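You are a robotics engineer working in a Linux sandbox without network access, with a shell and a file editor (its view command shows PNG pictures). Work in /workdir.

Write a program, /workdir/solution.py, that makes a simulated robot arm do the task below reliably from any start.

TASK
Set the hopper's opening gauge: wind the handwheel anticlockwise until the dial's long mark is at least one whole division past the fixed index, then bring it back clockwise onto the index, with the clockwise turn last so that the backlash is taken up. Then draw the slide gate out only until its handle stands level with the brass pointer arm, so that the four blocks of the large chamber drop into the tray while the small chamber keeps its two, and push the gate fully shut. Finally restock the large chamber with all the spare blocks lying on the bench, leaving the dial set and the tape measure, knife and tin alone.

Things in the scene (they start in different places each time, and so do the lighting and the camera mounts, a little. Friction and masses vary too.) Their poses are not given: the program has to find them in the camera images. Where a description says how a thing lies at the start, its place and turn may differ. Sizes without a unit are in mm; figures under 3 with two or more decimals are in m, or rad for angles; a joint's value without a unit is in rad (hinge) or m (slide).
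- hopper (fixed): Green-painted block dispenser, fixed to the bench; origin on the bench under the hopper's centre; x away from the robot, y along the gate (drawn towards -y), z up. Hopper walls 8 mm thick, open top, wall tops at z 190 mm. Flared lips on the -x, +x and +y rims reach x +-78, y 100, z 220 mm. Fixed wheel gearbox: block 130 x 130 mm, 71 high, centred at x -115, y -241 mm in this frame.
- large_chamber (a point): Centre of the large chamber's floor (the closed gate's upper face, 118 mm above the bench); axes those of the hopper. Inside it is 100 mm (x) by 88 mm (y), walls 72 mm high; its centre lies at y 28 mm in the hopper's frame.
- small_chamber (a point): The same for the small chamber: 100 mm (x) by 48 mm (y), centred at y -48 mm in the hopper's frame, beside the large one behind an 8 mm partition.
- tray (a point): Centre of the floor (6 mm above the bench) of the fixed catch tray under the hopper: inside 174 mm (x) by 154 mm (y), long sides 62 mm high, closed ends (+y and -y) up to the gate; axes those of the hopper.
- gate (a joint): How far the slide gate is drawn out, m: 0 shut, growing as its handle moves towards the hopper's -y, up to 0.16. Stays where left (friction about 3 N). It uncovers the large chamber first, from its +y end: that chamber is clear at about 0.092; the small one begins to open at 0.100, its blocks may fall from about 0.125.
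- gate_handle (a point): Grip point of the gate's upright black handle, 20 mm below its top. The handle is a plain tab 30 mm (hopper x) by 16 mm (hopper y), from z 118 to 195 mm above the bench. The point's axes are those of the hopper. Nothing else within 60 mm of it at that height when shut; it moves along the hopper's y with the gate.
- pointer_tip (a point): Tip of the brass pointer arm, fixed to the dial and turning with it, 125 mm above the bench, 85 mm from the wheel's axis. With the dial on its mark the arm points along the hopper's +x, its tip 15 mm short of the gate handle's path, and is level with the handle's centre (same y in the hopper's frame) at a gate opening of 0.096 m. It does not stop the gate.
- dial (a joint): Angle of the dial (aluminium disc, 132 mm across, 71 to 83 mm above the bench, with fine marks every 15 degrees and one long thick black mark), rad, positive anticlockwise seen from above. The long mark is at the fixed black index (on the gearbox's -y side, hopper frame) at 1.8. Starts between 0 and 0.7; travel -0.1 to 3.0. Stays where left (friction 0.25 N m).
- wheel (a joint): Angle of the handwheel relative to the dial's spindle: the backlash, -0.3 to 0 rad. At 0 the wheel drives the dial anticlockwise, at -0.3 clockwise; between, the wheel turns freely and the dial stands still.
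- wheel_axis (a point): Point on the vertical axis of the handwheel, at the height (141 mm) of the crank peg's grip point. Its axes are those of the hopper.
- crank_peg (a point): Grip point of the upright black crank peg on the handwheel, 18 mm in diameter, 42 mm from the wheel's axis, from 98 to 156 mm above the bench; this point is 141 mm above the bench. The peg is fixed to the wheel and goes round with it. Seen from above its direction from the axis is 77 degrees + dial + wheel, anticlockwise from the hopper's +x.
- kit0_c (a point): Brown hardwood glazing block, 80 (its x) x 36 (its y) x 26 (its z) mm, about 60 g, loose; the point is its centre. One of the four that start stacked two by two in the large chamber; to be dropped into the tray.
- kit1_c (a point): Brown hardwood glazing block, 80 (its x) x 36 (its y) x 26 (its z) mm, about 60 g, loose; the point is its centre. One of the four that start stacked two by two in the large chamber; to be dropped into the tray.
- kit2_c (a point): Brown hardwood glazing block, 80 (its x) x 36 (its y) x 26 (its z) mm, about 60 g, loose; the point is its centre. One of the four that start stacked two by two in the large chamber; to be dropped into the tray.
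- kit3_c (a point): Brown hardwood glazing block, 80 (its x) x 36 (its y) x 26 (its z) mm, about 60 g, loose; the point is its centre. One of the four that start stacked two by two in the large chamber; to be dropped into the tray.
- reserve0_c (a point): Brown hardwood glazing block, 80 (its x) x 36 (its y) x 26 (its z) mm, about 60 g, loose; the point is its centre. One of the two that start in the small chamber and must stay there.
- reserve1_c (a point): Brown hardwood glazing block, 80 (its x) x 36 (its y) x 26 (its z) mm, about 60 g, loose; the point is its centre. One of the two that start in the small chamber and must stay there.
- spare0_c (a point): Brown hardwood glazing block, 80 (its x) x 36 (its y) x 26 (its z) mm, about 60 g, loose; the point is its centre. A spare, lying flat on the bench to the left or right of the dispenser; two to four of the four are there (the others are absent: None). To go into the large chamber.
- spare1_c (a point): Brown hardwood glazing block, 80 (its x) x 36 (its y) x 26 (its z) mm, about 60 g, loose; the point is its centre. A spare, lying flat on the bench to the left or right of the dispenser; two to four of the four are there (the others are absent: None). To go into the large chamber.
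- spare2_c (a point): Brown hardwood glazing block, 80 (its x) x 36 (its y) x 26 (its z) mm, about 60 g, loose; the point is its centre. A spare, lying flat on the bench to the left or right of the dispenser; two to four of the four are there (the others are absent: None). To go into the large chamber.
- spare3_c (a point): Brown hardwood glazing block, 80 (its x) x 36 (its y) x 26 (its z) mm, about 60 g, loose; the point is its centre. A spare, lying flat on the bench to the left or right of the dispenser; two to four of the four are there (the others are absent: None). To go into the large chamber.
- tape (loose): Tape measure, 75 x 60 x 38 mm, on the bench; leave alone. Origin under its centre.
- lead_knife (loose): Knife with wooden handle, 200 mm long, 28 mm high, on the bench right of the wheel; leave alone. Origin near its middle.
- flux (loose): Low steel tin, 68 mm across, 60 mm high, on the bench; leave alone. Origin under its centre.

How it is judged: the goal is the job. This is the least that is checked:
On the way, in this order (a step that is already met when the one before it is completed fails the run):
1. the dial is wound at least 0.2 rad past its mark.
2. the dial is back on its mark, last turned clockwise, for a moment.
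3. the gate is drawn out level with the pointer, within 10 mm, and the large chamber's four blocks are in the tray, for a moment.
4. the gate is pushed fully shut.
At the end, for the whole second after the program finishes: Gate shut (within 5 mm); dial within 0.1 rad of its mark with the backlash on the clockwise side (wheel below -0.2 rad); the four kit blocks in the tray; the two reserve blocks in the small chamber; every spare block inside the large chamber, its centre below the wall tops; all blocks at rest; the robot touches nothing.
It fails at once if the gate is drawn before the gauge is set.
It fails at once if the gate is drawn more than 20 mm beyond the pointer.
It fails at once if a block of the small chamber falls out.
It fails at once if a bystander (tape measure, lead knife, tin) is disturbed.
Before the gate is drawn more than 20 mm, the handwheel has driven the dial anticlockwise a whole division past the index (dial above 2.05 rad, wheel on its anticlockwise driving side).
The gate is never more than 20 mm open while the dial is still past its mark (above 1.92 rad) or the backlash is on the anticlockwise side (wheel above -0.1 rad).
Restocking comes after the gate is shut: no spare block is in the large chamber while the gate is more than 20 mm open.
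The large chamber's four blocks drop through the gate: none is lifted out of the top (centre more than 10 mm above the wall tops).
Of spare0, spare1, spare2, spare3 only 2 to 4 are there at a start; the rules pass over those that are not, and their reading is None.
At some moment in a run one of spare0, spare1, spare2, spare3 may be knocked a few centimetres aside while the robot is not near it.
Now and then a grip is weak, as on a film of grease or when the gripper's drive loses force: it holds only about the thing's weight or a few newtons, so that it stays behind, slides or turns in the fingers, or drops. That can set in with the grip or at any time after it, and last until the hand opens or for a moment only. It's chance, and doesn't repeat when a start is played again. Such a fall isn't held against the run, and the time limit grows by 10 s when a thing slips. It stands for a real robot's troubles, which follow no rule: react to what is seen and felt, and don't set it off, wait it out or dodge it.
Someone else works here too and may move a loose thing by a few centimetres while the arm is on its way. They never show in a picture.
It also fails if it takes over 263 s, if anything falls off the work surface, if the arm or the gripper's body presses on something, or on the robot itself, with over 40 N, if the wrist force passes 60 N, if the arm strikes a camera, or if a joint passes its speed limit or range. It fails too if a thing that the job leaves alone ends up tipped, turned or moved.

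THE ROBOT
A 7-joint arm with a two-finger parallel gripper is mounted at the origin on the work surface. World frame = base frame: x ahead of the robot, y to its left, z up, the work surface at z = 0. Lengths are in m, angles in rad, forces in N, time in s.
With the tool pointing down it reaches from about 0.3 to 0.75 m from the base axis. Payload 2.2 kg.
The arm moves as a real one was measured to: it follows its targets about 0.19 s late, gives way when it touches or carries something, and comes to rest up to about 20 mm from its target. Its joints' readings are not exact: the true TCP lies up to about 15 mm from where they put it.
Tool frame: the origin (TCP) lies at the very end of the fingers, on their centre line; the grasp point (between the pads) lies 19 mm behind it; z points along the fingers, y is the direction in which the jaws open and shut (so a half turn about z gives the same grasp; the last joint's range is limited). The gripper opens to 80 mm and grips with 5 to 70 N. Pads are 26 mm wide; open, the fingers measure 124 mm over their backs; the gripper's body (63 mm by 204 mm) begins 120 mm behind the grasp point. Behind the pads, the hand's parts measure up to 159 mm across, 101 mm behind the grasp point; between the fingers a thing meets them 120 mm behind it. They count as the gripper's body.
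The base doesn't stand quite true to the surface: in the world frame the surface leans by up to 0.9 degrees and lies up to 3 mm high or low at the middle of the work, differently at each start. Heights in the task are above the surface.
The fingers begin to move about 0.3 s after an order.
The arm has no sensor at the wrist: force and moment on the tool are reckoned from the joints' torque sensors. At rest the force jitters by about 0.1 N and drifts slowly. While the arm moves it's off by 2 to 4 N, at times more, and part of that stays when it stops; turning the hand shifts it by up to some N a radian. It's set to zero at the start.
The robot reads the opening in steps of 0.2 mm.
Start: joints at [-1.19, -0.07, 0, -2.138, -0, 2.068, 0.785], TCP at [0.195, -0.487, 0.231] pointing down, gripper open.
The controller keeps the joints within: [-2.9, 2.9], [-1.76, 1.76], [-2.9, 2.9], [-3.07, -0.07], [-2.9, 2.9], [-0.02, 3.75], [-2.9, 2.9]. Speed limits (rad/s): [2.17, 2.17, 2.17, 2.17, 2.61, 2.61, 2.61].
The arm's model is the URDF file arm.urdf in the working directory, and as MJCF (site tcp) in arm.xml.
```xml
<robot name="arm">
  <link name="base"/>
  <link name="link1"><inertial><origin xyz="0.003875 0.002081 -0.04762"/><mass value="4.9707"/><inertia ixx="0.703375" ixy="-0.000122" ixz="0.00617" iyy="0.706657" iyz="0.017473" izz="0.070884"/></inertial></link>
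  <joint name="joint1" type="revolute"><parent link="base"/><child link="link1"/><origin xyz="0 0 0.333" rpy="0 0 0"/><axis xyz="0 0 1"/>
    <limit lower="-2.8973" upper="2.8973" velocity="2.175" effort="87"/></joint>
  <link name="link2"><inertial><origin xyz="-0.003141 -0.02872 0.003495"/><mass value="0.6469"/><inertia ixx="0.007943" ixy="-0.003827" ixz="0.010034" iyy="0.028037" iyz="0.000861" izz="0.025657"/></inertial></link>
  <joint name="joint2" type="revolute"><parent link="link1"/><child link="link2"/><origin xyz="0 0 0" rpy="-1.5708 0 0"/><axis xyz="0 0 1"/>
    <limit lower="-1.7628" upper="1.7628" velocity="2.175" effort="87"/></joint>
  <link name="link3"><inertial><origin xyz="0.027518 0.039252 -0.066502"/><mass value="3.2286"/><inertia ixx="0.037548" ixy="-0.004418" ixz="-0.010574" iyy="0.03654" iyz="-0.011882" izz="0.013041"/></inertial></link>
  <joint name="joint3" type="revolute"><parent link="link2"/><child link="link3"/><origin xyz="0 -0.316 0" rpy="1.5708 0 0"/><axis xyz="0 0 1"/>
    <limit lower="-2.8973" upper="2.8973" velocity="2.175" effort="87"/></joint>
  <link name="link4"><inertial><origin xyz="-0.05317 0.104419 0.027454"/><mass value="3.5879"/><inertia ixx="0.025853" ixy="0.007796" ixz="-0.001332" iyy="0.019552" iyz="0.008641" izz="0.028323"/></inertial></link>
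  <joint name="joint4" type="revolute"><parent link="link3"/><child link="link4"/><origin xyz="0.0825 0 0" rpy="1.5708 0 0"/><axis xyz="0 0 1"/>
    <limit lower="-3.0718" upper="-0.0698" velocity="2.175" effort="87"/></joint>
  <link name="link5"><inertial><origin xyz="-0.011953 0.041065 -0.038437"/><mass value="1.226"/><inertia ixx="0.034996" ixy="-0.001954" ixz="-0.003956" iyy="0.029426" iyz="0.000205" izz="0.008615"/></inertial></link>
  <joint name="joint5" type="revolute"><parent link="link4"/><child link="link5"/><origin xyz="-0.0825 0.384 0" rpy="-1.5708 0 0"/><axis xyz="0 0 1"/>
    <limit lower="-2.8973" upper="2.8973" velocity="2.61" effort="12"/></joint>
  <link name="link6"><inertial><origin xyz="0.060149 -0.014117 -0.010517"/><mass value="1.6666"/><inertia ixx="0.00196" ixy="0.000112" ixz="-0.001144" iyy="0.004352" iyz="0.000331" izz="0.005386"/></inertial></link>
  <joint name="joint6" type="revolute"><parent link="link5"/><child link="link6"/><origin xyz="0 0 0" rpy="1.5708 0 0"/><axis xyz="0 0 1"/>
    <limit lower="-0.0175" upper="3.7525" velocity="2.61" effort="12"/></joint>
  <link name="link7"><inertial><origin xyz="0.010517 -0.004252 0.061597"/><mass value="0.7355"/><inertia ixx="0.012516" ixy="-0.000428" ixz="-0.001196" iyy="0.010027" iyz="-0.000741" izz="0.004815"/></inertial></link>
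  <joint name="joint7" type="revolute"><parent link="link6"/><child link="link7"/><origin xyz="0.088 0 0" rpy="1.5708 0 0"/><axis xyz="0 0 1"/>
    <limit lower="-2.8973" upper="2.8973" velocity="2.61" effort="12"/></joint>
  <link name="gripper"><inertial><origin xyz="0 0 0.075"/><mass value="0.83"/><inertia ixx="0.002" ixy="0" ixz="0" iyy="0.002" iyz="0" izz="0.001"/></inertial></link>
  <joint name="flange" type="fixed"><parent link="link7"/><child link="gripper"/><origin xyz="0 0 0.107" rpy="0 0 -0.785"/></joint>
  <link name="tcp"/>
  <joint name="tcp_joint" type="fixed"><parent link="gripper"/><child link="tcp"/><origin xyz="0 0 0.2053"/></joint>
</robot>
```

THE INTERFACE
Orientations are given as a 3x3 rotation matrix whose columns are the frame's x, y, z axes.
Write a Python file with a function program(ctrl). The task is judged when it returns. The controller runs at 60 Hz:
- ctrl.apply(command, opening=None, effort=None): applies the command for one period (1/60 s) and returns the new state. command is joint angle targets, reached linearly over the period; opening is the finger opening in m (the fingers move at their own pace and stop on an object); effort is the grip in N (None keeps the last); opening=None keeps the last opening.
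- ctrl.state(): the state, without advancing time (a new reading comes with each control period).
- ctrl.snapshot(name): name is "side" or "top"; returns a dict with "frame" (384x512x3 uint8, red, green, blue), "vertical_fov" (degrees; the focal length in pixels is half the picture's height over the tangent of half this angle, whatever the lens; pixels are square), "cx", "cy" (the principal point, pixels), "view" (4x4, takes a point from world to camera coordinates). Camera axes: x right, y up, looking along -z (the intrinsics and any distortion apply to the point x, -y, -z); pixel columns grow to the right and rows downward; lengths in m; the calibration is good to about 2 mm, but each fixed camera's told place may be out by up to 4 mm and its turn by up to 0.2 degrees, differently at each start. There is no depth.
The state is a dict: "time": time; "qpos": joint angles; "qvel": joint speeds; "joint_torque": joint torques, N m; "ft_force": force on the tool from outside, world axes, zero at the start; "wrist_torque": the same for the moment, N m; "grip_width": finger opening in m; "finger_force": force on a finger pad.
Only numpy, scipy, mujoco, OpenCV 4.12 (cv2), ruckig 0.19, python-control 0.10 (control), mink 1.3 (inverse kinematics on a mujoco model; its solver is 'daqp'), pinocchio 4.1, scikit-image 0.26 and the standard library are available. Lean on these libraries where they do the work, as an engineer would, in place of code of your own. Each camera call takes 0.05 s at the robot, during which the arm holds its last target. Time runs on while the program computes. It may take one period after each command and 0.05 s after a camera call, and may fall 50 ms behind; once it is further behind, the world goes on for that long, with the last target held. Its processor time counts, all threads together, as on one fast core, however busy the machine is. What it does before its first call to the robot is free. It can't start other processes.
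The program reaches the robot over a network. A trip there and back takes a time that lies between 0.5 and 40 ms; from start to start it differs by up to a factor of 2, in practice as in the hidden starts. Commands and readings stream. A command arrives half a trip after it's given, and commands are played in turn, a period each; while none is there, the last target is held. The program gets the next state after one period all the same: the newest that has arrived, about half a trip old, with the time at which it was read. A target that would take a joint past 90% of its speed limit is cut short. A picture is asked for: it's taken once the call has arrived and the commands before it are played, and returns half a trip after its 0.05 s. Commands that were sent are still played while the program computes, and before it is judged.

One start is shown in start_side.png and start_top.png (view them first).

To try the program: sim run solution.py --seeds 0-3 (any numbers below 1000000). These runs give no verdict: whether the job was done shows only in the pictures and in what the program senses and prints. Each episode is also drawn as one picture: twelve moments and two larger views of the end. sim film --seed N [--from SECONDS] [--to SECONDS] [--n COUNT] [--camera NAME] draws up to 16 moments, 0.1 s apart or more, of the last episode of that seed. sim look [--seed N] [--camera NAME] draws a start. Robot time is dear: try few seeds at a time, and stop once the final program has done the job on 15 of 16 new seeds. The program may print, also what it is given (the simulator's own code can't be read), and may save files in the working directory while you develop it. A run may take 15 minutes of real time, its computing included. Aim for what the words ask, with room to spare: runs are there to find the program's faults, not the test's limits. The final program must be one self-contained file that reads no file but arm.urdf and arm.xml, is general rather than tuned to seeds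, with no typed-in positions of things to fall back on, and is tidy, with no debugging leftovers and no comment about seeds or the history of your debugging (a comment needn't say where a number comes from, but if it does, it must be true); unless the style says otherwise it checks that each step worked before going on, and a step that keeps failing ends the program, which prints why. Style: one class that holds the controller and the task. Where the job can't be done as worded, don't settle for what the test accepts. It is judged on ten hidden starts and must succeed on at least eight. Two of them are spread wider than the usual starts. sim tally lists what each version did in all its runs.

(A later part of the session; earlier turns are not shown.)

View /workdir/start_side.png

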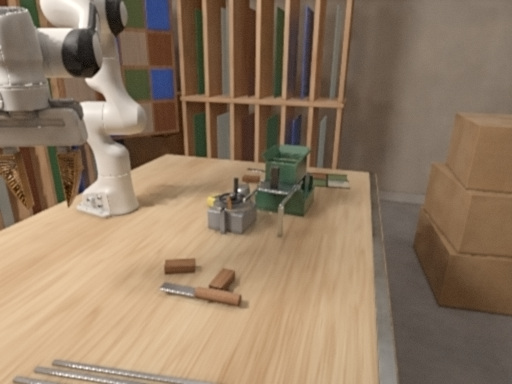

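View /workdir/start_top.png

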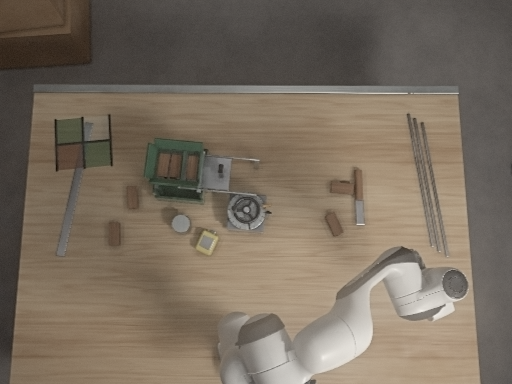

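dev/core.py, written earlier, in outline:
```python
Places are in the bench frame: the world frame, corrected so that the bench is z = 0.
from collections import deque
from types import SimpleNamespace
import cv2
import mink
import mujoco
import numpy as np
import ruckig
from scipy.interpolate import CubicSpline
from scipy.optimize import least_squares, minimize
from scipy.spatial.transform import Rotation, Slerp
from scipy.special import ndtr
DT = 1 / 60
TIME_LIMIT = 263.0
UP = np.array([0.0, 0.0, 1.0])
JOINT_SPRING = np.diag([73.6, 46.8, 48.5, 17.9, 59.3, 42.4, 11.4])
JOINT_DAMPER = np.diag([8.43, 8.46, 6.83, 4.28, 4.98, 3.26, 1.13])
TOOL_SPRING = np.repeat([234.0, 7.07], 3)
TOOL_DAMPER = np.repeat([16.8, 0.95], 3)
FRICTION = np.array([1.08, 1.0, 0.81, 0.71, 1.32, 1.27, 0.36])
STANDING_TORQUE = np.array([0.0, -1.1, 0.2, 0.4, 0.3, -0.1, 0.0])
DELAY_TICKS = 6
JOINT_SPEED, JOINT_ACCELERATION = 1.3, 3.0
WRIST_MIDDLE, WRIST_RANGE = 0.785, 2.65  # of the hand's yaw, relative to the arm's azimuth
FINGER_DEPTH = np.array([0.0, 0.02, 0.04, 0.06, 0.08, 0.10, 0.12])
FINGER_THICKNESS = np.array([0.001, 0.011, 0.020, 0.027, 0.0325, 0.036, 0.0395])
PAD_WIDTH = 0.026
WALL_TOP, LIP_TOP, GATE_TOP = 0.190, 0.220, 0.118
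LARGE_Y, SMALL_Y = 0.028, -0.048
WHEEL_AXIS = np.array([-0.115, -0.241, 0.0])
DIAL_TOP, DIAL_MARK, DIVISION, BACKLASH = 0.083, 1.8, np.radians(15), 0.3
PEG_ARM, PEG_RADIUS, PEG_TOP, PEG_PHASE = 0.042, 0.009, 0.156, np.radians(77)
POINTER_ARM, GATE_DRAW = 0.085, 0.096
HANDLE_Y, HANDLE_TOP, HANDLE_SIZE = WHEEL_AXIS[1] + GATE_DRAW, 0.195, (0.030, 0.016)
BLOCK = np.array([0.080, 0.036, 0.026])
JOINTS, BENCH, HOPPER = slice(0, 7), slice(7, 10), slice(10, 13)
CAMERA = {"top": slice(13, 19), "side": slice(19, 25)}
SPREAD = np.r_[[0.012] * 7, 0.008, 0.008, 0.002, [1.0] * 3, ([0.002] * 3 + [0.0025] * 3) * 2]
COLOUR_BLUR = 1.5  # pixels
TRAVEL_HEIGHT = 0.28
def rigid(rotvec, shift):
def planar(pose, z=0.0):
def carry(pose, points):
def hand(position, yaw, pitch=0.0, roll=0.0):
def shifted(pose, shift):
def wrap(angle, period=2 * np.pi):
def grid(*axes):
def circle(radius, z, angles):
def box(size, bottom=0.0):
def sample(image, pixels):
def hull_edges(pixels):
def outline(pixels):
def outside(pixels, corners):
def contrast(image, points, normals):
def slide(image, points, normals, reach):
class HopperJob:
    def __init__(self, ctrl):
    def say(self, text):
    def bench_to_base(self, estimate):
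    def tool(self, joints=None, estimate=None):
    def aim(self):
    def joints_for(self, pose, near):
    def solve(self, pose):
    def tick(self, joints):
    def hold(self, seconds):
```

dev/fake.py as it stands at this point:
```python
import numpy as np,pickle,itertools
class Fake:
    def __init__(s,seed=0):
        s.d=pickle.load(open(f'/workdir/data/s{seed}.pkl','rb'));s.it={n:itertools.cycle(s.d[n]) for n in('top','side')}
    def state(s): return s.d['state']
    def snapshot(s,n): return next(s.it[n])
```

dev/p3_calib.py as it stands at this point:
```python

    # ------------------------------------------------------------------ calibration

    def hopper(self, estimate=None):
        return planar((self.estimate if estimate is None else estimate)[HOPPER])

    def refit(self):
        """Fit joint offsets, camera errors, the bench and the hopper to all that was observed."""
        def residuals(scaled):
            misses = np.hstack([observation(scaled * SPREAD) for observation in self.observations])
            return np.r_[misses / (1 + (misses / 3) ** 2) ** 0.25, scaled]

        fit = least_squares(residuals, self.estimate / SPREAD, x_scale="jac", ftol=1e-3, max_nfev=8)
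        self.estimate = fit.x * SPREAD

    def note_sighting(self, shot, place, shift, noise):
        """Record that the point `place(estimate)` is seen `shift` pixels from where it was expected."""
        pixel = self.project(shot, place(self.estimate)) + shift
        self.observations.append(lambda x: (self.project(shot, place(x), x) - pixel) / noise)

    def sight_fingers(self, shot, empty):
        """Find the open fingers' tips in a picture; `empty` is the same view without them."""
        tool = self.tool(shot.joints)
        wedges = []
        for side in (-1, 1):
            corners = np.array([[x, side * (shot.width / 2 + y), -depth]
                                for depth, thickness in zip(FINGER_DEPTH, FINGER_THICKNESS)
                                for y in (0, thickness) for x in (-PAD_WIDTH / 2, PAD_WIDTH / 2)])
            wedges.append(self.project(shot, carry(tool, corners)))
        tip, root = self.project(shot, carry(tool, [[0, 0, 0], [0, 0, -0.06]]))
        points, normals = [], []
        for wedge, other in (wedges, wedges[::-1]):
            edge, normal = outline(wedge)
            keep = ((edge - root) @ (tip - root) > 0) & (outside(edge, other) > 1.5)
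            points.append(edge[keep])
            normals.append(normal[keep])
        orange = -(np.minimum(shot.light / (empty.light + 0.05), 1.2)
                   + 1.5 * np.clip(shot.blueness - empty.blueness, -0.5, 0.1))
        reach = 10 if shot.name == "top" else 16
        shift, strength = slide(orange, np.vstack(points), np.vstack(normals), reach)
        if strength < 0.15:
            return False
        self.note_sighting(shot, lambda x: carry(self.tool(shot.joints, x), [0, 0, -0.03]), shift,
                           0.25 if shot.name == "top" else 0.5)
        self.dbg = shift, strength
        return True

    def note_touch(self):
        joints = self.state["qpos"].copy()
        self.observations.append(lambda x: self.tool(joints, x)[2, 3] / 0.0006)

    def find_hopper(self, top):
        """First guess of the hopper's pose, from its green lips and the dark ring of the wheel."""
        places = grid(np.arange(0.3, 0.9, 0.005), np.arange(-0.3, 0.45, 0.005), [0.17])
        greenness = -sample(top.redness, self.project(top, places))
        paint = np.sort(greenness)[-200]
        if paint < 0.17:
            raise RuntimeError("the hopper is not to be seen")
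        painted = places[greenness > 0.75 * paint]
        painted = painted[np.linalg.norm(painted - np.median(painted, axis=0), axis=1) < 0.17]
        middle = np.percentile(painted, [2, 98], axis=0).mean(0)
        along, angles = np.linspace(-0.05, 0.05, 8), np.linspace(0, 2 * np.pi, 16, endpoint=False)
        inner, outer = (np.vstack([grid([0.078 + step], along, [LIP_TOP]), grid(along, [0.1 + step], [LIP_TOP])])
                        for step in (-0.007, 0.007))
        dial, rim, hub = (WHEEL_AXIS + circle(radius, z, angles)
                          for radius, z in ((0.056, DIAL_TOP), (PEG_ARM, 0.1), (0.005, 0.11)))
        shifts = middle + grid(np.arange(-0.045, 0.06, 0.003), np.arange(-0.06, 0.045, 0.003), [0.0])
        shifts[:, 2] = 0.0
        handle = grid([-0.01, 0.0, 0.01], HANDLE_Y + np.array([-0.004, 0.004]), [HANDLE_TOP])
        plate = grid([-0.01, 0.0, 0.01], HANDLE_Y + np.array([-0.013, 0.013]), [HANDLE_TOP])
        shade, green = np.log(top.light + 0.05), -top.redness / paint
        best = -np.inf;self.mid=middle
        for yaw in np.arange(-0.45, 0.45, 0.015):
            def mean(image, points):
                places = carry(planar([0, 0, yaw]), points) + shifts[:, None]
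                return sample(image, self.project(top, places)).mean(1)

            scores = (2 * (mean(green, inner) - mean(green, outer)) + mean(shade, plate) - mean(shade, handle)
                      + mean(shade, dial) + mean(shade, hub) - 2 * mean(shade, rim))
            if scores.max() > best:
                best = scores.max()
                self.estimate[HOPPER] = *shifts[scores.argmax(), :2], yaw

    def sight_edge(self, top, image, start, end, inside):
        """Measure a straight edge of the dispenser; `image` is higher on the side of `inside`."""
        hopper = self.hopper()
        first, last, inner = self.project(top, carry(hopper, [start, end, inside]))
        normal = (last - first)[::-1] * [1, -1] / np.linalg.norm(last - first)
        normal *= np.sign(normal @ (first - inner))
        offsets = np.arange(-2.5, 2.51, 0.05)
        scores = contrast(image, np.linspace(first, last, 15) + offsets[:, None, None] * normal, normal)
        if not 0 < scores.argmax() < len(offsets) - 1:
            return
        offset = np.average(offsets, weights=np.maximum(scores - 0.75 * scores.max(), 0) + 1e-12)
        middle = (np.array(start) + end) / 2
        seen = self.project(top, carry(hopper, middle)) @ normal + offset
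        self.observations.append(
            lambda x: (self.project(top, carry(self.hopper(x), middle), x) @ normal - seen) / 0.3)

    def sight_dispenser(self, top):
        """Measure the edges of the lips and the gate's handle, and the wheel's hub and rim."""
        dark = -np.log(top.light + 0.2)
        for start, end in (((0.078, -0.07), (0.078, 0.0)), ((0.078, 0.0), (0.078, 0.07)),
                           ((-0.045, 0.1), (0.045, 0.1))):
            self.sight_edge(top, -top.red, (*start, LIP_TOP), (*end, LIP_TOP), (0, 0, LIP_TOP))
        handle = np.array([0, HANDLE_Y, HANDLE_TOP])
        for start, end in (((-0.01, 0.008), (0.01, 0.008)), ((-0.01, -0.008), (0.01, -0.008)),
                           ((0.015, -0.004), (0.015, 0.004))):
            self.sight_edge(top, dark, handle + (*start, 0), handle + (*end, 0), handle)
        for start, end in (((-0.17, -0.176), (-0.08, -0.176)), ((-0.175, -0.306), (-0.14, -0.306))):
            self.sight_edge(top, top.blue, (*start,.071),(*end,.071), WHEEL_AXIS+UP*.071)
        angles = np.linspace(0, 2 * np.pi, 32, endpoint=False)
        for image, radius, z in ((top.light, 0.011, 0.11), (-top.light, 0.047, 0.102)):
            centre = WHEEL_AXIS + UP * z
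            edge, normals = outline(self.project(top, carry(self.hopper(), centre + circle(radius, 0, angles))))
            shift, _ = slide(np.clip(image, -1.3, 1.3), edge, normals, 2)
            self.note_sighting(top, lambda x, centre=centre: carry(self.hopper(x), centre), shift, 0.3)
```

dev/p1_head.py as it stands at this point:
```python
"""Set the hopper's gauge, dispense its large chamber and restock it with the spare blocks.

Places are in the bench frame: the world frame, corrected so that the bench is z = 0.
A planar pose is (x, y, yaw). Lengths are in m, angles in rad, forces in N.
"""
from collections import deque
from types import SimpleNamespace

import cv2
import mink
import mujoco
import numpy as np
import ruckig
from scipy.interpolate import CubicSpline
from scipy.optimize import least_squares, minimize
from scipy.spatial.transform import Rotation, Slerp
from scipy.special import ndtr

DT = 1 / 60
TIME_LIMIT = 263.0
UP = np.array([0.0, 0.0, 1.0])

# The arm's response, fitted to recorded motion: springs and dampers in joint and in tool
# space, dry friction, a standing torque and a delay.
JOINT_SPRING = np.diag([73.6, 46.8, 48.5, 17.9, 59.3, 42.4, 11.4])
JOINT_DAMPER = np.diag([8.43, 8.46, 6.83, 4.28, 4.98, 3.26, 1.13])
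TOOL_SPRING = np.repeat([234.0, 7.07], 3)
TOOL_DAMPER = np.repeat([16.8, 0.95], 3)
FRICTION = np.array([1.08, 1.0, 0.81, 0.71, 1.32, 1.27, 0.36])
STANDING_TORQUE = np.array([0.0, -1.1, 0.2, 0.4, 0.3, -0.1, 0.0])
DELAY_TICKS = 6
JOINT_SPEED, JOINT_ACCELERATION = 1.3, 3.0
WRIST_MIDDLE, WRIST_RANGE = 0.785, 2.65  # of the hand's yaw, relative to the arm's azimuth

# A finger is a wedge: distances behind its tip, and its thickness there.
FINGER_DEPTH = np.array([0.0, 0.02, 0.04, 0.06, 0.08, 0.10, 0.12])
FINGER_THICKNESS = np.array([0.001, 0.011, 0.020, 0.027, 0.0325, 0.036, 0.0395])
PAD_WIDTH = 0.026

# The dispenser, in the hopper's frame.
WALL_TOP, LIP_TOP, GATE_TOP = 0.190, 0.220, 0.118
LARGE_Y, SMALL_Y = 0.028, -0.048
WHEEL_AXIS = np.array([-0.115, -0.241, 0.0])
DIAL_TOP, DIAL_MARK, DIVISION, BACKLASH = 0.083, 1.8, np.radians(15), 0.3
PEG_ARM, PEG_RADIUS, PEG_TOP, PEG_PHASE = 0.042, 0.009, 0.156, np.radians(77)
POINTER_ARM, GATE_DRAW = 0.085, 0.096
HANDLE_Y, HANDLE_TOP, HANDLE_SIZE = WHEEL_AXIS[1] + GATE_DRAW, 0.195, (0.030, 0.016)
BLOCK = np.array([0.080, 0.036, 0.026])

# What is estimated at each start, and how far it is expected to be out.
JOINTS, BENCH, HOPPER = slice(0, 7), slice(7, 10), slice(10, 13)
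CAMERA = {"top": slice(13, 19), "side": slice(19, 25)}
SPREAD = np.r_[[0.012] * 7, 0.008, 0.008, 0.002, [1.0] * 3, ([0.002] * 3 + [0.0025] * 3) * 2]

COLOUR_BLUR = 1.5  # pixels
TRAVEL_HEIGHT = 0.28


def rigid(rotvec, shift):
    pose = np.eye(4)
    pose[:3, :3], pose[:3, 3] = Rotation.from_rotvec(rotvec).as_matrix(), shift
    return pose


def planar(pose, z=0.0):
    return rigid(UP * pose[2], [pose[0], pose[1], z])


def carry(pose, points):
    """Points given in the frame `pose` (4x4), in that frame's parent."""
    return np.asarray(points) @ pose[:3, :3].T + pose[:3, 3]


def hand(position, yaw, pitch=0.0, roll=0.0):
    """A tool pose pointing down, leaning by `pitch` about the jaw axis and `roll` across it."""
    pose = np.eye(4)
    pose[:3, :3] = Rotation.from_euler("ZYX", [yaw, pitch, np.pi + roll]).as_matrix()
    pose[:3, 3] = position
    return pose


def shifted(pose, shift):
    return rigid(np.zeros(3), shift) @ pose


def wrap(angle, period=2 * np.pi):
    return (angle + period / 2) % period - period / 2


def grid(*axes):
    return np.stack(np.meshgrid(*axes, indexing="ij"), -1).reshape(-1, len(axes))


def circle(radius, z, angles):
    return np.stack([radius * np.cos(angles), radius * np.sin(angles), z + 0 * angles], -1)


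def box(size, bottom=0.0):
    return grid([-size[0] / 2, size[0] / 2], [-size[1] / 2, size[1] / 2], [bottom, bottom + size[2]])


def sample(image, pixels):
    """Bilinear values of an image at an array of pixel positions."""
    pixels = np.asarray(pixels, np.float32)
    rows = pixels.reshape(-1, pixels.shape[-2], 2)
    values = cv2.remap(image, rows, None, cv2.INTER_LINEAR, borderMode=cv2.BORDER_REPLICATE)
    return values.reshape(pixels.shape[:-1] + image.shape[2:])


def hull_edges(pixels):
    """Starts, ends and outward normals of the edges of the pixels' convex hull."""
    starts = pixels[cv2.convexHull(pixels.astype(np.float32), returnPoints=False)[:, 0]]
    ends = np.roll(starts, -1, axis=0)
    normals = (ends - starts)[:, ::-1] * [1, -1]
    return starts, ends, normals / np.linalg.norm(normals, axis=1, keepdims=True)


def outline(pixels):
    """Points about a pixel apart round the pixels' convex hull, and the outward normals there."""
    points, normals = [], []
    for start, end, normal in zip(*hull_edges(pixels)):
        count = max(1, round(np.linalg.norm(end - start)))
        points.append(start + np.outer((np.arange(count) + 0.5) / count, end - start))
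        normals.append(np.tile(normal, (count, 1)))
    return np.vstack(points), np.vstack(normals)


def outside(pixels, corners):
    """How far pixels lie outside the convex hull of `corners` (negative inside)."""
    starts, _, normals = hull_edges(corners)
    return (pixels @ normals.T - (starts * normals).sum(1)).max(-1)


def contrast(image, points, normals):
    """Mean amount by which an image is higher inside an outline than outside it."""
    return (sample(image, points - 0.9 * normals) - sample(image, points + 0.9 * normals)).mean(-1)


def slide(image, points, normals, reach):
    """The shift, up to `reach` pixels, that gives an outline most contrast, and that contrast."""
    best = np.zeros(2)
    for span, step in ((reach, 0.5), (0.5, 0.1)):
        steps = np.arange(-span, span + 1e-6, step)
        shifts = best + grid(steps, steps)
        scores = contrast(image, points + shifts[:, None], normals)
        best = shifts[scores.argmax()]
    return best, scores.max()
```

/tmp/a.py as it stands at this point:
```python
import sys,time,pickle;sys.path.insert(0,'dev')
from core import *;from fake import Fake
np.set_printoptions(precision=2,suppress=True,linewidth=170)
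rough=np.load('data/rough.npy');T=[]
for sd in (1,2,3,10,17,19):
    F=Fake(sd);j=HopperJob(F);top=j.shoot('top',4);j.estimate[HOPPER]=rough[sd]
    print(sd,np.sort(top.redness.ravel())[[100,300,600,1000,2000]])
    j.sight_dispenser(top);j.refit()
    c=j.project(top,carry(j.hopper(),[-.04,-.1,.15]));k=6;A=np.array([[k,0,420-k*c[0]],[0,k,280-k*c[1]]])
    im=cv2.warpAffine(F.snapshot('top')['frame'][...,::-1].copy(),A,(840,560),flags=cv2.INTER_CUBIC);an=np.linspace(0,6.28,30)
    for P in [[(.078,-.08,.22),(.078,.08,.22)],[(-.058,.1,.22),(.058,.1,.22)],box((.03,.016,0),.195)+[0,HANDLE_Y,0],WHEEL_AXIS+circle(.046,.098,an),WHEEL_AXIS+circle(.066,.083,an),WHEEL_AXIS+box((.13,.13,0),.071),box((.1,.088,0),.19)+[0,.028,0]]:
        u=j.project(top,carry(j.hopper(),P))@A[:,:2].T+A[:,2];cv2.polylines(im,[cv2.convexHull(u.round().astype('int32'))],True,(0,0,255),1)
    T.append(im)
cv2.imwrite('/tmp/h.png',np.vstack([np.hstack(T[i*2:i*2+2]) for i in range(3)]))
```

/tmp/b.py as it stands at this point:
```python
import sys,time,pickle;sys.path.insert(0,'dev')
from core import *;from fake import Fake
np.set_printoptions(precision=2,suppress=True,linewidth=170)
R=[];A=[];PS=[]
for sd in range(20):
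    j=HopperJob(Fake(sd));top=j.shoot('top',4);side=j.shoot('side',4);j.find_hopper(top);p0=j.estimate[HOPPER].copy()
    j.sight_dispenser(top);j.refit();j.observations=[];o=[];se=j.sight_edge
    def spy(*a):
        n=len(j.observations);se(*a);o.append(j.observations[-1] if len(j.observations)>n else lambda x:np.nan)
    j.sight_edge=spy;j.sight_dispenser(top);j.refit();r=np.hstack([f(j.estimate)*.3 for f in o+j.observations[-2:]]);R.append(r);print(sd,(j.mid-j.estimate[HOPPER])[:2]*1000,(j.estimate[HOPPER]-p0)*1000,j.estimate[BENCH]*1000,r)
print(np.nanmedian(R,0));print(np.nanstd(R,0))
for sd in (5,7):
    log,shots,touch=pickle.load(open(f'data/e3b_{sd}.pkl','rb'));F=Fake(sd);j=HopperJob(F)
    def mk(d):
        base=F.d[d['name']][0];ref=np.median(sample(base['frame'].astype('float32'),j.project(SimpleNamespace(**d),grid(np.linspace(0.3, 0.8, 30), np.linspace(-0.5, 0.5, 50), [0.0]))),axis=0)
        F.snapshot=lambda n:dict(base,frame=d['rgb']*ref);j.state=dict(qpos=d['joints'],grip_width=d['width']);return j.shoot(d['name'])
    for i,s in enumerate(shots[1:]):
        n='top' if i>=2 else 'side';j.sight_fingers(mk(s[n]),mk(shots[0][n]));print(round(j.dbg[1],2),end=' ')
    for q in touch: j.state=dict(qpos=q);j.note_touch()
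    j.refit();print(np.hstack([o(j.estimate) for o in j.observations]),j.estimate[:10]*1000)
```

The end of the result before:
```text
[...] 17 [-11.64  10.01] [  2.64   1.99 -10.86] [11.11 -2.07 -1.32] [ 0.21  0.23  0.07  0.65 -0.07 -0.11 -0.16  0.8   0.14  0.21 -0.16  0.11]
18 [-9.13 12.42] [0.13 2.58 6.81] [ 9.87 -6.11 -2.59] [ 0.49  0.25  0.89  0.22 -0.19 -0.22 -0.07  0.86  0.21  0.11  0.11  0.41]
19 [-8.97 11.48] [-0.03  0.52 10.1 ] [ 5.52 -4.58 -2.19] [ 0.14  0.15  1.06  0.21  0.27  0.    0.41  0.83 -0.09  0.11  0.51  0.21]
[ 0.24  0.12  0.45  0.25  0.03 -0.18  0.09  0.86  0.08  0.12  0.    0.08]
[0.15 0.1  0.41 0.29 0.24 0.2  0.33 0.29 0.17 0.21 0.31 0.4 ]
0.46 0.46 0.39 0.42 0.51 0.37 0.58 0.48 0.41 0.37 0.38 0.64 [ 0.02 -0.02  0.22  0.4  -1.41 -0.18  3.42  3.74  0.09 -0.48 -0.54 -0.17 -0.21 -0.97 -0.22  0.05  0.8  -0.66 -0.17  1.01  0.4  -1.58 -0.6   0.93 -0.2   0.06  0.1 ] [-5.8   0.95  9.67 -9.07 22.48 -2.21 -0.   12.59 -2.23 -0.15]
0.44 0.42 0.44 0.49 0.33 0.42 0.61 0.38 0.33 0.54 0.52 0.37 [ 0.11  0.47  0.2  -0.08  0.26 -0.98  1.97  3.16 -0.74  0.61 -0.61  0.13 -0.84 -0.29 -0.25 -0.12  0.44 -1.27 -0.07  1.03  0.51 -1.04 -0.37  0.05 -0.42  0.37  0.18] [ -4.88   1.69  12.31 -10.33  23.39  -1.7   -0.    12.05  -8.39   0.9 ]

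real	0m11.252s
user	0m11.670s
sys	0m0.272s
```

```bash
cd /workdir; python - <<'E'
s=open('dev/p3_calib.py').read()
s=s.replace("""        shift, strength = slide(orange, np.vstack(points), np.vstack(normals), reach)
""","""        points, normals = np.vstack(points), np.vstack(normals)
        shift, _ = slide(orange, points, normals, reach)
        # A wedge that looks a little thicker seems longer too, so its swelling is fitted as well.
        nudge, strength = max((slide(orange, points + shift + swell * normals, normals, 1.0)
                               for swell in np.arange(-0.6, 0.61, 0.1)), key=lambda fit: fit[1])
        shift = shift + nudge
""")
s=s.replace("""        for start, end in (((0.078, -0.07), (0.078, 0.0)), ((0.078, 0.0), (0.078, 0.07)),
                           ((-0.045, 0.1), (0.045, 0.1))):
            self.sight_edge(top, -top.red, (*start, LIP_TOP), (*end, LIP_TOP), (0, 0, LIP_TOP))""","""        for start, end in (((0.077, -0.07), (0.077, 0.0)), ((0.077, 0.0), (0.077, 0.07)),
                           ((-0.045, 0.098), (0.045, 0.098))):
            self.sight_edge(top, -top.red, (*start, LIP_TOP), (*end, LIP_TOP), (0, 0, LIP_TOP), 0.45)""")
s=s.replace("handle + (*end, 0), handle)","handle + (*end, 0), handle, 0.3)").replace("start, end, inside):","start, end, inside, noise):").replace("normal - seen) / 0.3)","normal - seen) / noise)")
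a=s.index("        for start, end in (((-0.17");b=s.index("        angles = np.linspace(0, 2 * np.pi, 32")
s=s[:a]+s[b:]
s=s.replace("for image, radius, z in ((top.light, 0.011, 0.11), (-top.light, 0.047, 0.102))","for image, radius, z, noise in ((top.light, 0.011, 0.11, 0.2), (-top.light, 0.047, 0.102, 0.45))").replace("shift, 0.3)","shift, noise)")
s=s.replace(";self.mid=middle","").replace("np.arange(-0.045, 0.06, 0.003), np.arange(-0.06, 0.045, 0.003)","np.arange(-0.03, 0.04, 0.003), np.arange(-0.04, 0.02, 0.003)")
open('dev/p3_calib.py','w').write(s)
s=open('dev/p1_head.py').read()
s=s.replace("""
# What is estimated""","""BLOCK_POSTURES = (BLOCK, BLOCK[[0, 2, 1]], BLOCK[[1, 2, 0]])  # flat, on edge, on end

# The bystanders' parts as seen from above: (centre along the thing's x, size).
KNIFE_HANDLE, KNIFE_BLADE = (-0.045, (0.112, 0.026, 0.028)), (0.055, (0.090, 0.028, 0.016))
TAPE_SIZE, TIN_SIZE = (0.075, 0.060, 0.038), (0.068, 0.068, 0.060)

# What is estimated""").replace("TRAVEL_HEIGHT =","CELL = 0.004  # of the bench map\nREACH = 0.80\nTRAVEL_HEIGHT =")
open('dev/p1_head.py','w').write(s)
E
cat > dev/p4_see.py <<'E'

    # ------------------------------------------------------------------ reading the dispenser

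    def read_dial(self, top):
        """The dial's angle, from its long mark."""
        angles = np.arange(-0.25, 2.75, 0.004)
        radii = np.linspace(0.051, 0.063, 7)[None]

        def shade(offset):
            bearings = (angles + offset - DIAL_MARK - np.pi / 2)[:, None]
            places = carry(self.hopper(), WHEEL_AXIS + circle(radii, DIAL_TOP, bearings + 0 * radii))
            return np.log(sample(top.light, self.project(top, places)) + 0.1)

        darkness = np.sort(np.minimum(shade(-0.11), shade(0.11)) - shade(0.0), axis=1)[:, :5].mean(1)
        if darkness.max() < 0.1:
            raise RuntimeError("the dial's long mark is not to be seen")
        near = np.abs(angles - angles[darkness.argmax()]) < 0.08
        profile = -shade(0.0).mean(1)[near]
        profile -= np.linspace(profile[0], profile[-1], len(profile))
        return np.average(angles[near], weights=np.maximum(profile - 0.3 * profile.max(), 0))

    def peg(self, turn, z=0.0):
        """Where the crank peg stands when dial + wheel = `turn`."""
        return carry(self.hopper(), WHEEL_AXIS + circle(PEG_ARM, z, np.asarray(PEG_PHASE + turn)))

    def read_wheel(self, top, side, dial):
        """Dial + wheel, from the peg's outline in the side view and its top in the top view."""
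        turns = dial + np.arange(-BACKLASH - 0.1, 0.1, 0.01)
        ring = circle(PEG_RADIUS, 0.0, np.linspace(0, 2 * np.pi, 16, endpoint=False))
        scores = np.zeros(len(turns))
        for index, turn in enumerate(turns):
            cap, foot = self.peg(turn, PEG_TOP) + ring, self.peg(turn, 0.115) + ring
            scores[index] = (contrast(-side.light, *outline(self.project(side, np.vstack([cap, foot]))))
                             + contrast(-top.light, *outline(self.project(top, cap))))
        return np.average(turns, weights=np.maximum(scores - 0.8 * scores.max(), 0) + 1e-12)

    def read_gate(self, top):
        """How far the gate is drawn out, from the top of its handle."""
        openings = np.arange(-0.01, 0.13, 0.0005)
        corners = carry(self.hopper(), box((*HANDLE_SIZE, 0.0), HANDLE_TOP) + [0, HANDLE_Y, 0])
        edge, normals = outline(self.project(top, corners))
        shifts = self.project(top, corners.mean(0) - openings[:, None] * self.hopper()[:3, 1])
        shifts -= self.project(top, corners.mean(0))
        scores = contrast(-np.log(top.light + 0.2), edge + shifts[:, None], normals)
        return openings[scores.argmax()]

    def brown_share(self, top, xs, ys, z):
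        """The share of a level patch of the hopper's frame that looks like a block."""
        places = carry(self.hopper(), grid(np.linspace(*xs, 12), np.linspace(*ys, 12), [z]))
        return np.mean(sample(top.redness, self.project(top, places)) > 0.06)

    # ------------------------------------------------------------------ loose things

    def survey(self, top):
        """Find the knife, the tin, the tape measure and the loose blocks in a top picture."""
        xs, ys = np.arange(0.10, 0.88, CELL), np.arange(-0.78, 0.78, CELL)
        cells = grid(xs, ys, [0.02]).reshape(len(xs), len(ys), 3)
        pixels = self.project(top, cells)
        redness, blueness = sample(top.redness, pixels), sample(top.blueness, pixels)
        free = np.ones(redness.shape, bool)
        for centre, size in DISPENSER_BODIES:
            corners = carry(self.hopper(), box(size) + centre)
            free &= outside(pixels, self.project(top, corners)) > 0
        reachable = np.linalg.norm(cells[..., :2], axis=-1) < REACH
        brown = np.clip((redness - 0.04) / 0.10, 0, 1) * free
        grey = np.clip((blueness - 0.04) / 0.10, 0, 1) * free
        yellow = np.clip((-blueness - redness - 0.04) / 0.10, 0, 1) * free
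        offsets = grid(*[np.arange(-30, 31) * CELL] * 2).reshape(61, 61, 2)

        def patch(yaw, size, centre=0.0, grow=0.0, where=offsets):
            along = where @ [np.cos(yaw), np.sin(yaw)] - centre
            across = where @ [-np.sin(yaw), np.cos(yaw)]
            beyond = np.maximum(np.abs(along) - size[0] / 2, np.abs(across) - size[1] / 2)
            return np.clip(0.5 + (grow - beyond) / CELL, 0, 1)

        def respond(image, shape, surround):
            rim = surround - shape
            kernel = shape / shape.sum() - 0.6 * rim / rim.sum()
            return cv2.filter2D(image.astype(np.float32), -1, kernel, borderType=cv2.BORDER_CONSTANT)

        def part(image, yaw, size, centre=0.0):
            return respond(image, patch(yaw, size, centre), patch(yaw, size, centre, 0.012))

        def best(score, yaws, allowed=reachable):
            scores = np.array([score(yaw) for yaw in yaws]) * allowed
            turn, row, column = np.unravel_index(scores.argmax(), scores.shape)
            return np.array([xs[row], ys[column], yaws[turn]]), scores.max()

        half_turn = np.arange(0, np.pi, np.pi / 18)
        things = {}
        things["knife"] = best(
            lambda yaw: np.minimum(part(brown, yaw, KNIFE_HANDLE[1], KNIFE_HANDLE[0]),
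                                   part(grey, yaw, KNIFE_BLADE[1], KNIFE_BLADE[0])),
            np.arange(0, 2 * np.pi, np.pi / 24))
        things["tape"] = best(lambda yaw: respond(yellow + np.minimum(grey, 0.5), patch(yaw, TAPE_SIZE), patch(yaw, TAPE_SIZE, 0, 0.012)) * (cv2.blur(yellow, (17, 17)) > 0.15), half_turn)
        radius = np.linalg.norm(offsets, axis=-1)
        things["tin"] = best(lambda _: respond(grey, 1.0 * (radius < 0.034), 1.0 * (radius < 0.05)), [0.0])
        pose = things["knife"][0]
        brown *= 1 - patch(pose[2], KNIFE_HANDLE[1], KNIFE_HANDLE[0], 0.004, cells[..., :2] - pose[:2])
        blocks = []
        for _ in range(5):
            pose, score = best(lambda yaw: part(brown, yaw, BLOCK), half_turn)
            blocks.append((pose, score))
            if score < 0.3:
                break
            brown *= 1 - patch(pose[2], BLOCK, 0.0, 0.004, cells[..., :2] - pose[:2])
        return things, blocks
E
python - <<'E'
s=open('/workdir/dev/p1_head.py').read()
s=s.replace("BLOCK = np.array(","""DISPENSER_BODIES = (  # (middle of the underside, size) of boxes that enclose it
    ((0.0, 0.0, 0.0), (0.186, 0.170, GATE_TOP)),  # tray
    ((0.0, 0.010, WALL_TOP), (0.156, 0.180, LIP_TOP - WALL_TOP)),  # lips
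    ((0.0, 0.0, GATE_TOP), (0.116, 0.160, WALL_TOP - GATE_TOP)),  # walls
    ((0.0, -0.128, 0.110), (0.128, 0.096, 0.012)),  # gate
    ((0.0, HANDLE_Y, GATE_TOP), (*HANDLE_SIZE, HANDLE_TOP - GATE_TOP)),
    (WHEEL_AXIS, (0.132, 0.132, 0.130)))  # gearbox and wheel
BLOCK = np.array(""",1)
open('/workdir/dev/p1_head.py','w').write(s)
E
cat dev/p[1-4]_*.py > dev/core.py; sed -i 's/(j.mid-j.estimate\[HOPPER\])\[:2\]\*1000,//' /tmp/b.py; python /tmp/b.py | tail -8; cat > /tmp/a.py <<'E'
import sys,time,pickle;sys.path.insert(0,'dev')
from core import *;from fake import Fake
np.set_printoptions(precision=2,suppress=True,linewidth=200)
K=[];TP=[];TI=[]
for sd in range(20):
    F=Fake(sd);j=HopperJob(F);top=j.shoot('top',4);side=j.shoot('side',4);j.find_hopper(top);j.sight_dispenser(top);j.refit()
    d=j.read_dial(top);w=j.read_wheel(top,side,d);t=time.time();th,bl=j.survey(top);inv=np.linalg.inv(j.hopper())
    print(sd,'dial %.3f wheel %.3f gate %.4f'%(d,w-d,j.read_gate(top)),np.array([v[1] for v in th.values()]),np.array([b[1] for b in bl]),'%.2f'%(time.time()-t),[(b[0][:2].round(2).tolist(),carry(inv,[*b[0][:2],0])[:2].round(2).tolist()) for b in bl[:-1]])
    fr=np.mean([x['frame'] for x in F.d['top']],0).astype('float32')
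    for L,n,z in((K,'knife',.014),(TP,'tape',.038),(TI,'tin',.06)):
        P=grid(np.arange(-.06,.06,.0005),np.arange(-.13,.13,.0005),[z])[:,[1,0,2]].reshape(240,520,3)
        L.append(sample(fr,j.project(top,carry(planar(th[n][0]),P))))
im=np.vstack([np.hstack([np.mean(L,0),L[0],L[4]]) for L in(K,TP,TI)])[...,::-1].astype('uint8').copy();im[::40,20::40]=(0,0,255);im[1::40,20::40]=(0,0,255)
cv2.imwrite('/tmp/h.png',im)
E
python /tmp/a.py
```

View /tmp/h.png

```text
16 [ 0.1   0.29 -2.08] [ 0.1   0.63 -0.46] [ 0.04  0.02  0.31  0.16  0.34 -0.03 -0.04  0.03  0.18 -0.05]
17 [  2.38   2.51 -13.17] [ 5.01 -2.5  -0.3 ] [ 0.1   0.12 -0.27  0.68 -0.09  0.09  0.31  0.16 -0.06  0.  ]
18 [  2.53  -0.   -10.9 ] [ 5.18 -3.83 -1.26] [ 0.32  0.18  0.28  0.25 -0.18 -0.02  0.35  0.13  0.16  0.26]
19 [ 2.15 -1.76 -4.95] [ 2.76 -3.01 -0.96] [0.03 0.04 0.41 0.25 0.23 0.2  0.01 0.12 0.4  0.12]
[ 0.13  0.05  0.04  0.32 -0.02 -0.03  0.19  0.1   0.06  0.  ]
[0.12 0.1  0.3  0.23 0.23 0.21 0.19 0.14 0.21 0.32]
0.46 0.5 0.39 0.43 0.51 0.4 0.58 0.48 0.42 0.37 0.39 0.64 [ 0.08  0.02  0.07  0.18 -1.22 -0.13  0.87  1.16  0.76 -1.64  0.92  0.83 -0.3  -0.65 -0.55 -0.15  0.78  0.61 -1.39  3.42  0.04 -5.97 -0.12 -0.22 -0.21  0.07  0.1 ] [-3.39  0.71  7.35 -8.5  22.67 -6.05 -0.   12.58 -2.44 -0.1 ]
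0.45 0.44 0.44 0.51 0.33 0.42 0.62 0.39 0.33 0.54 0.53 0.37 [ 0.18  0.14  0.04  0.06  0.71 -0.35  0.49  1.25  0.24 -0.17 -0.68  0.63 -1.45 -0.63  0.07  1.2  -0.23 -1.45 -0.47  1.34  0.86 -1.43  0.03 -0.28 -0.43  0.4   0.19] [ -4.55   0.9   12.31 -10.74  23.    -3.84  -0.    12.    -8.65   1.05]
0 dial 0.258 wheel -0.189 gate 0.0010 [0.7  0.52 0.86] [0.8  0.76 0.09] 0.80 [([0.59, -0.37], [0.02, -0.59]), ([0.45, -0.32], [-0.12, -0.55])]
1 dial 0.310 wheel -0.283 gate 0.0010 [0.77 0.51 0.86] [0.85 0.84 0.82 0.81 0.03] 0.87 [([0.41, -0.49], [-0.36, -0.7]), ([0.53, 0.44], [-0.06, 0.19]), ([0.41, 0.31], [-0.2, 0.08]), ([0.52, -0.28], [-0.21, -0.52])]
2 dial 0.132 wheel -0.272 gate 0.0005 [0.65 0.49 0.88] [0.79 0.65 0.04] 0.79 [([0.47, 0.34], [-0.21, 0.22]), ([0.33, 0.32], [-0.35, 0.18])]
3 dial 0.132 wheel -0.175 gate 0.0005 [0.36 0.4  0.87] [0.53 0.47 0.33 0.02] 0.89 [([0.51, 0.48], [0.03, 0.42]), ([0.5, -0.42], [-0.04, -0.49]), ([0.5, 0.32], [0.01, 0.25])]
4 dial 0.299 wheel -0.136 gate 0.0000 [0.64 0.41 0.89] [0.8  0.76 0.71 0.7  0.08] 0.94 [([0.42, 0.4], [-0.15, 0.34]), ([0.57, 0.37], [0.0, 0.32]), ([0.39, -0.42], [-0.11, -0.48]), ([0.57, -0.41], [0.07, -0.45])]
5 dial 0.471 wheel -0.126 gate 0.0005 [0.5  0.51 0.88] [0.61 0.3  0.05] 0.73 [([0.39, -0.38], [-0.21, -0.59]), ([0.47, 0.46], [-0.15, 0.25])]
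6 dial 0.325 wheel -0.283 gate 0.0000 [0.55 0.49 0.84] [0.52 0.5  0.46 0.45 0.04] 0.86 [([0.55, -0.36], [-0.09, -0.55]), ([0.53, 0.36], [-0.11, 0.17]), ([0.47, 0.44], [-0.17, 0.25]), ([0.51, -0.44], [-0.14, -0.64])]
7 dial 0.409 wheel -0.065 gate 0.0005 [0.41 0.59 0.85] [0.65 0.33 0.01] 0.75 [([0.35, -0.32], [-0.2, -0.53]), ([0.52, 0.35], [-0.06, 0.15])]
8 dial 0.097 wheel -0.248 gate 0.0000 [0.62 0.54 0.83] [0.68 0.67 0.11] 0.78 [([0.54, 0.46], [-0.01, 0.21]), ([0.63, -0.33], [-0.03, -0.59])]
9 dial 0.127 wheel -0.113 gate 0.0005 [ 0.65 -0.    0.88] [0.75 0.74 0.69 0.01] 0.90 [([0.58, -0.31], [-0.05, -0.52]), ([0.34, -0.28], [-0.29, -0.45]), ([0.59, 0.4], [0.05, 0.19])]
10 dial 0.327 wheel -0.202 gate 0.0010 [0.75 0.54 0.84] [0.75 0.72 0.55 0.05] 0.88 [([0.58, -0.33], [-0.01, -0.38]), ([0.34, -0.36], [-0.24, -0.43]), ([0.37, 0.34], [-0.26, 0.27])]
11 dial 0.014 wheel -0.247 gate 0.0000 [0.75 0.52 0.78] [0.84 0.79 0.06] 0.80 [([0.51, 0.35], [-0.03, 0.34]), ([0.48, 0.47], [-0.07, 0.45])]
12 dial 0.039 wheel 0.004 gate 0.0000 [0.76 0.49 0.86] [0.84 0.82 0.69 0.04] 0.94 [([0.54, 0.42], [-0.07, 0.18]), ([0.36, 0.27], [-0.24, 0.02]), ([0.5, -0.47], [-0.06, -0.71])]
13 dial 0.290 wheel 0.064 gate 0.0005 [0.45 0.59 0.84] [0.49 0.41 0.08] 0.84 [([0.6, -0.27], [-0.09, -0.42]), ([0.44, -0.32], [-0.25, -0.48])]
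14 dial 0.245 wheel -0.141 gate 0.0000 [0.31 0.48 0.87] [0.63 0.59 0.56 0.48 0.12] 0.91 [([0.36, 0.3], [-0.15, 0.32]), ([0.66, -0.44], [0.03, -0.46]), ([0.52, -0.38], [-0.1, -0.38]), ([0.51, -0.48], [-0.13, -0.48])]
15 dial 0.510 wheel -0.102 gate 0.0000 [0.51 0.51 0.87] [0.63 0.53 0.32 0.15] 0.83 [([0.54, 0.41], [-0.11, 0.3]), ([0.38, 0.43], [-0.27, 0.3]), ([0.33, -0.4], [-0.23, -0.52])]
16 dial 0.129 wheel -0.295 gate 0.0000 [0.72 0.52 0.86] [0.84 0.82 0.79 0.06] 0.90 [([0.48, 0.43], [-0.12, 0.28]), ([0.35, 0.38], [-0.25, 0.23]), ([0.49, -0.3], [-0.1, -0.45])]
17 dial 0.175 wheel -0.345 gate 0.0020 [0.49 0.47 0.88] [0.59 0.52 0.44 0.26] 0.88 [([0.46, -0.5], [-0.2, -0.65]), ([0.63, -0.26], [-0.03, -0.41]), ([0.6, 0.31], [-0.06, 0.17])]
18 dial 0.438 wheel -0.115 gate 0.0010 [0.67 0.6  0.77] [0.63 0.55 0.08] 0.77 [([0.61, -0.3], [0.09, -0.48]), ([0.5, -0.36], [-0.02, -0.55])]
19 dial 0.029 wheel -0.179 gate 0.0005 [0.71 0.07 0.86] [0.79 0.77 0.05] 0.80 [([0.6, -0.32], [0.08, -0.46]), ([0.56, 0.4], [-0.03, 0.26])]
```

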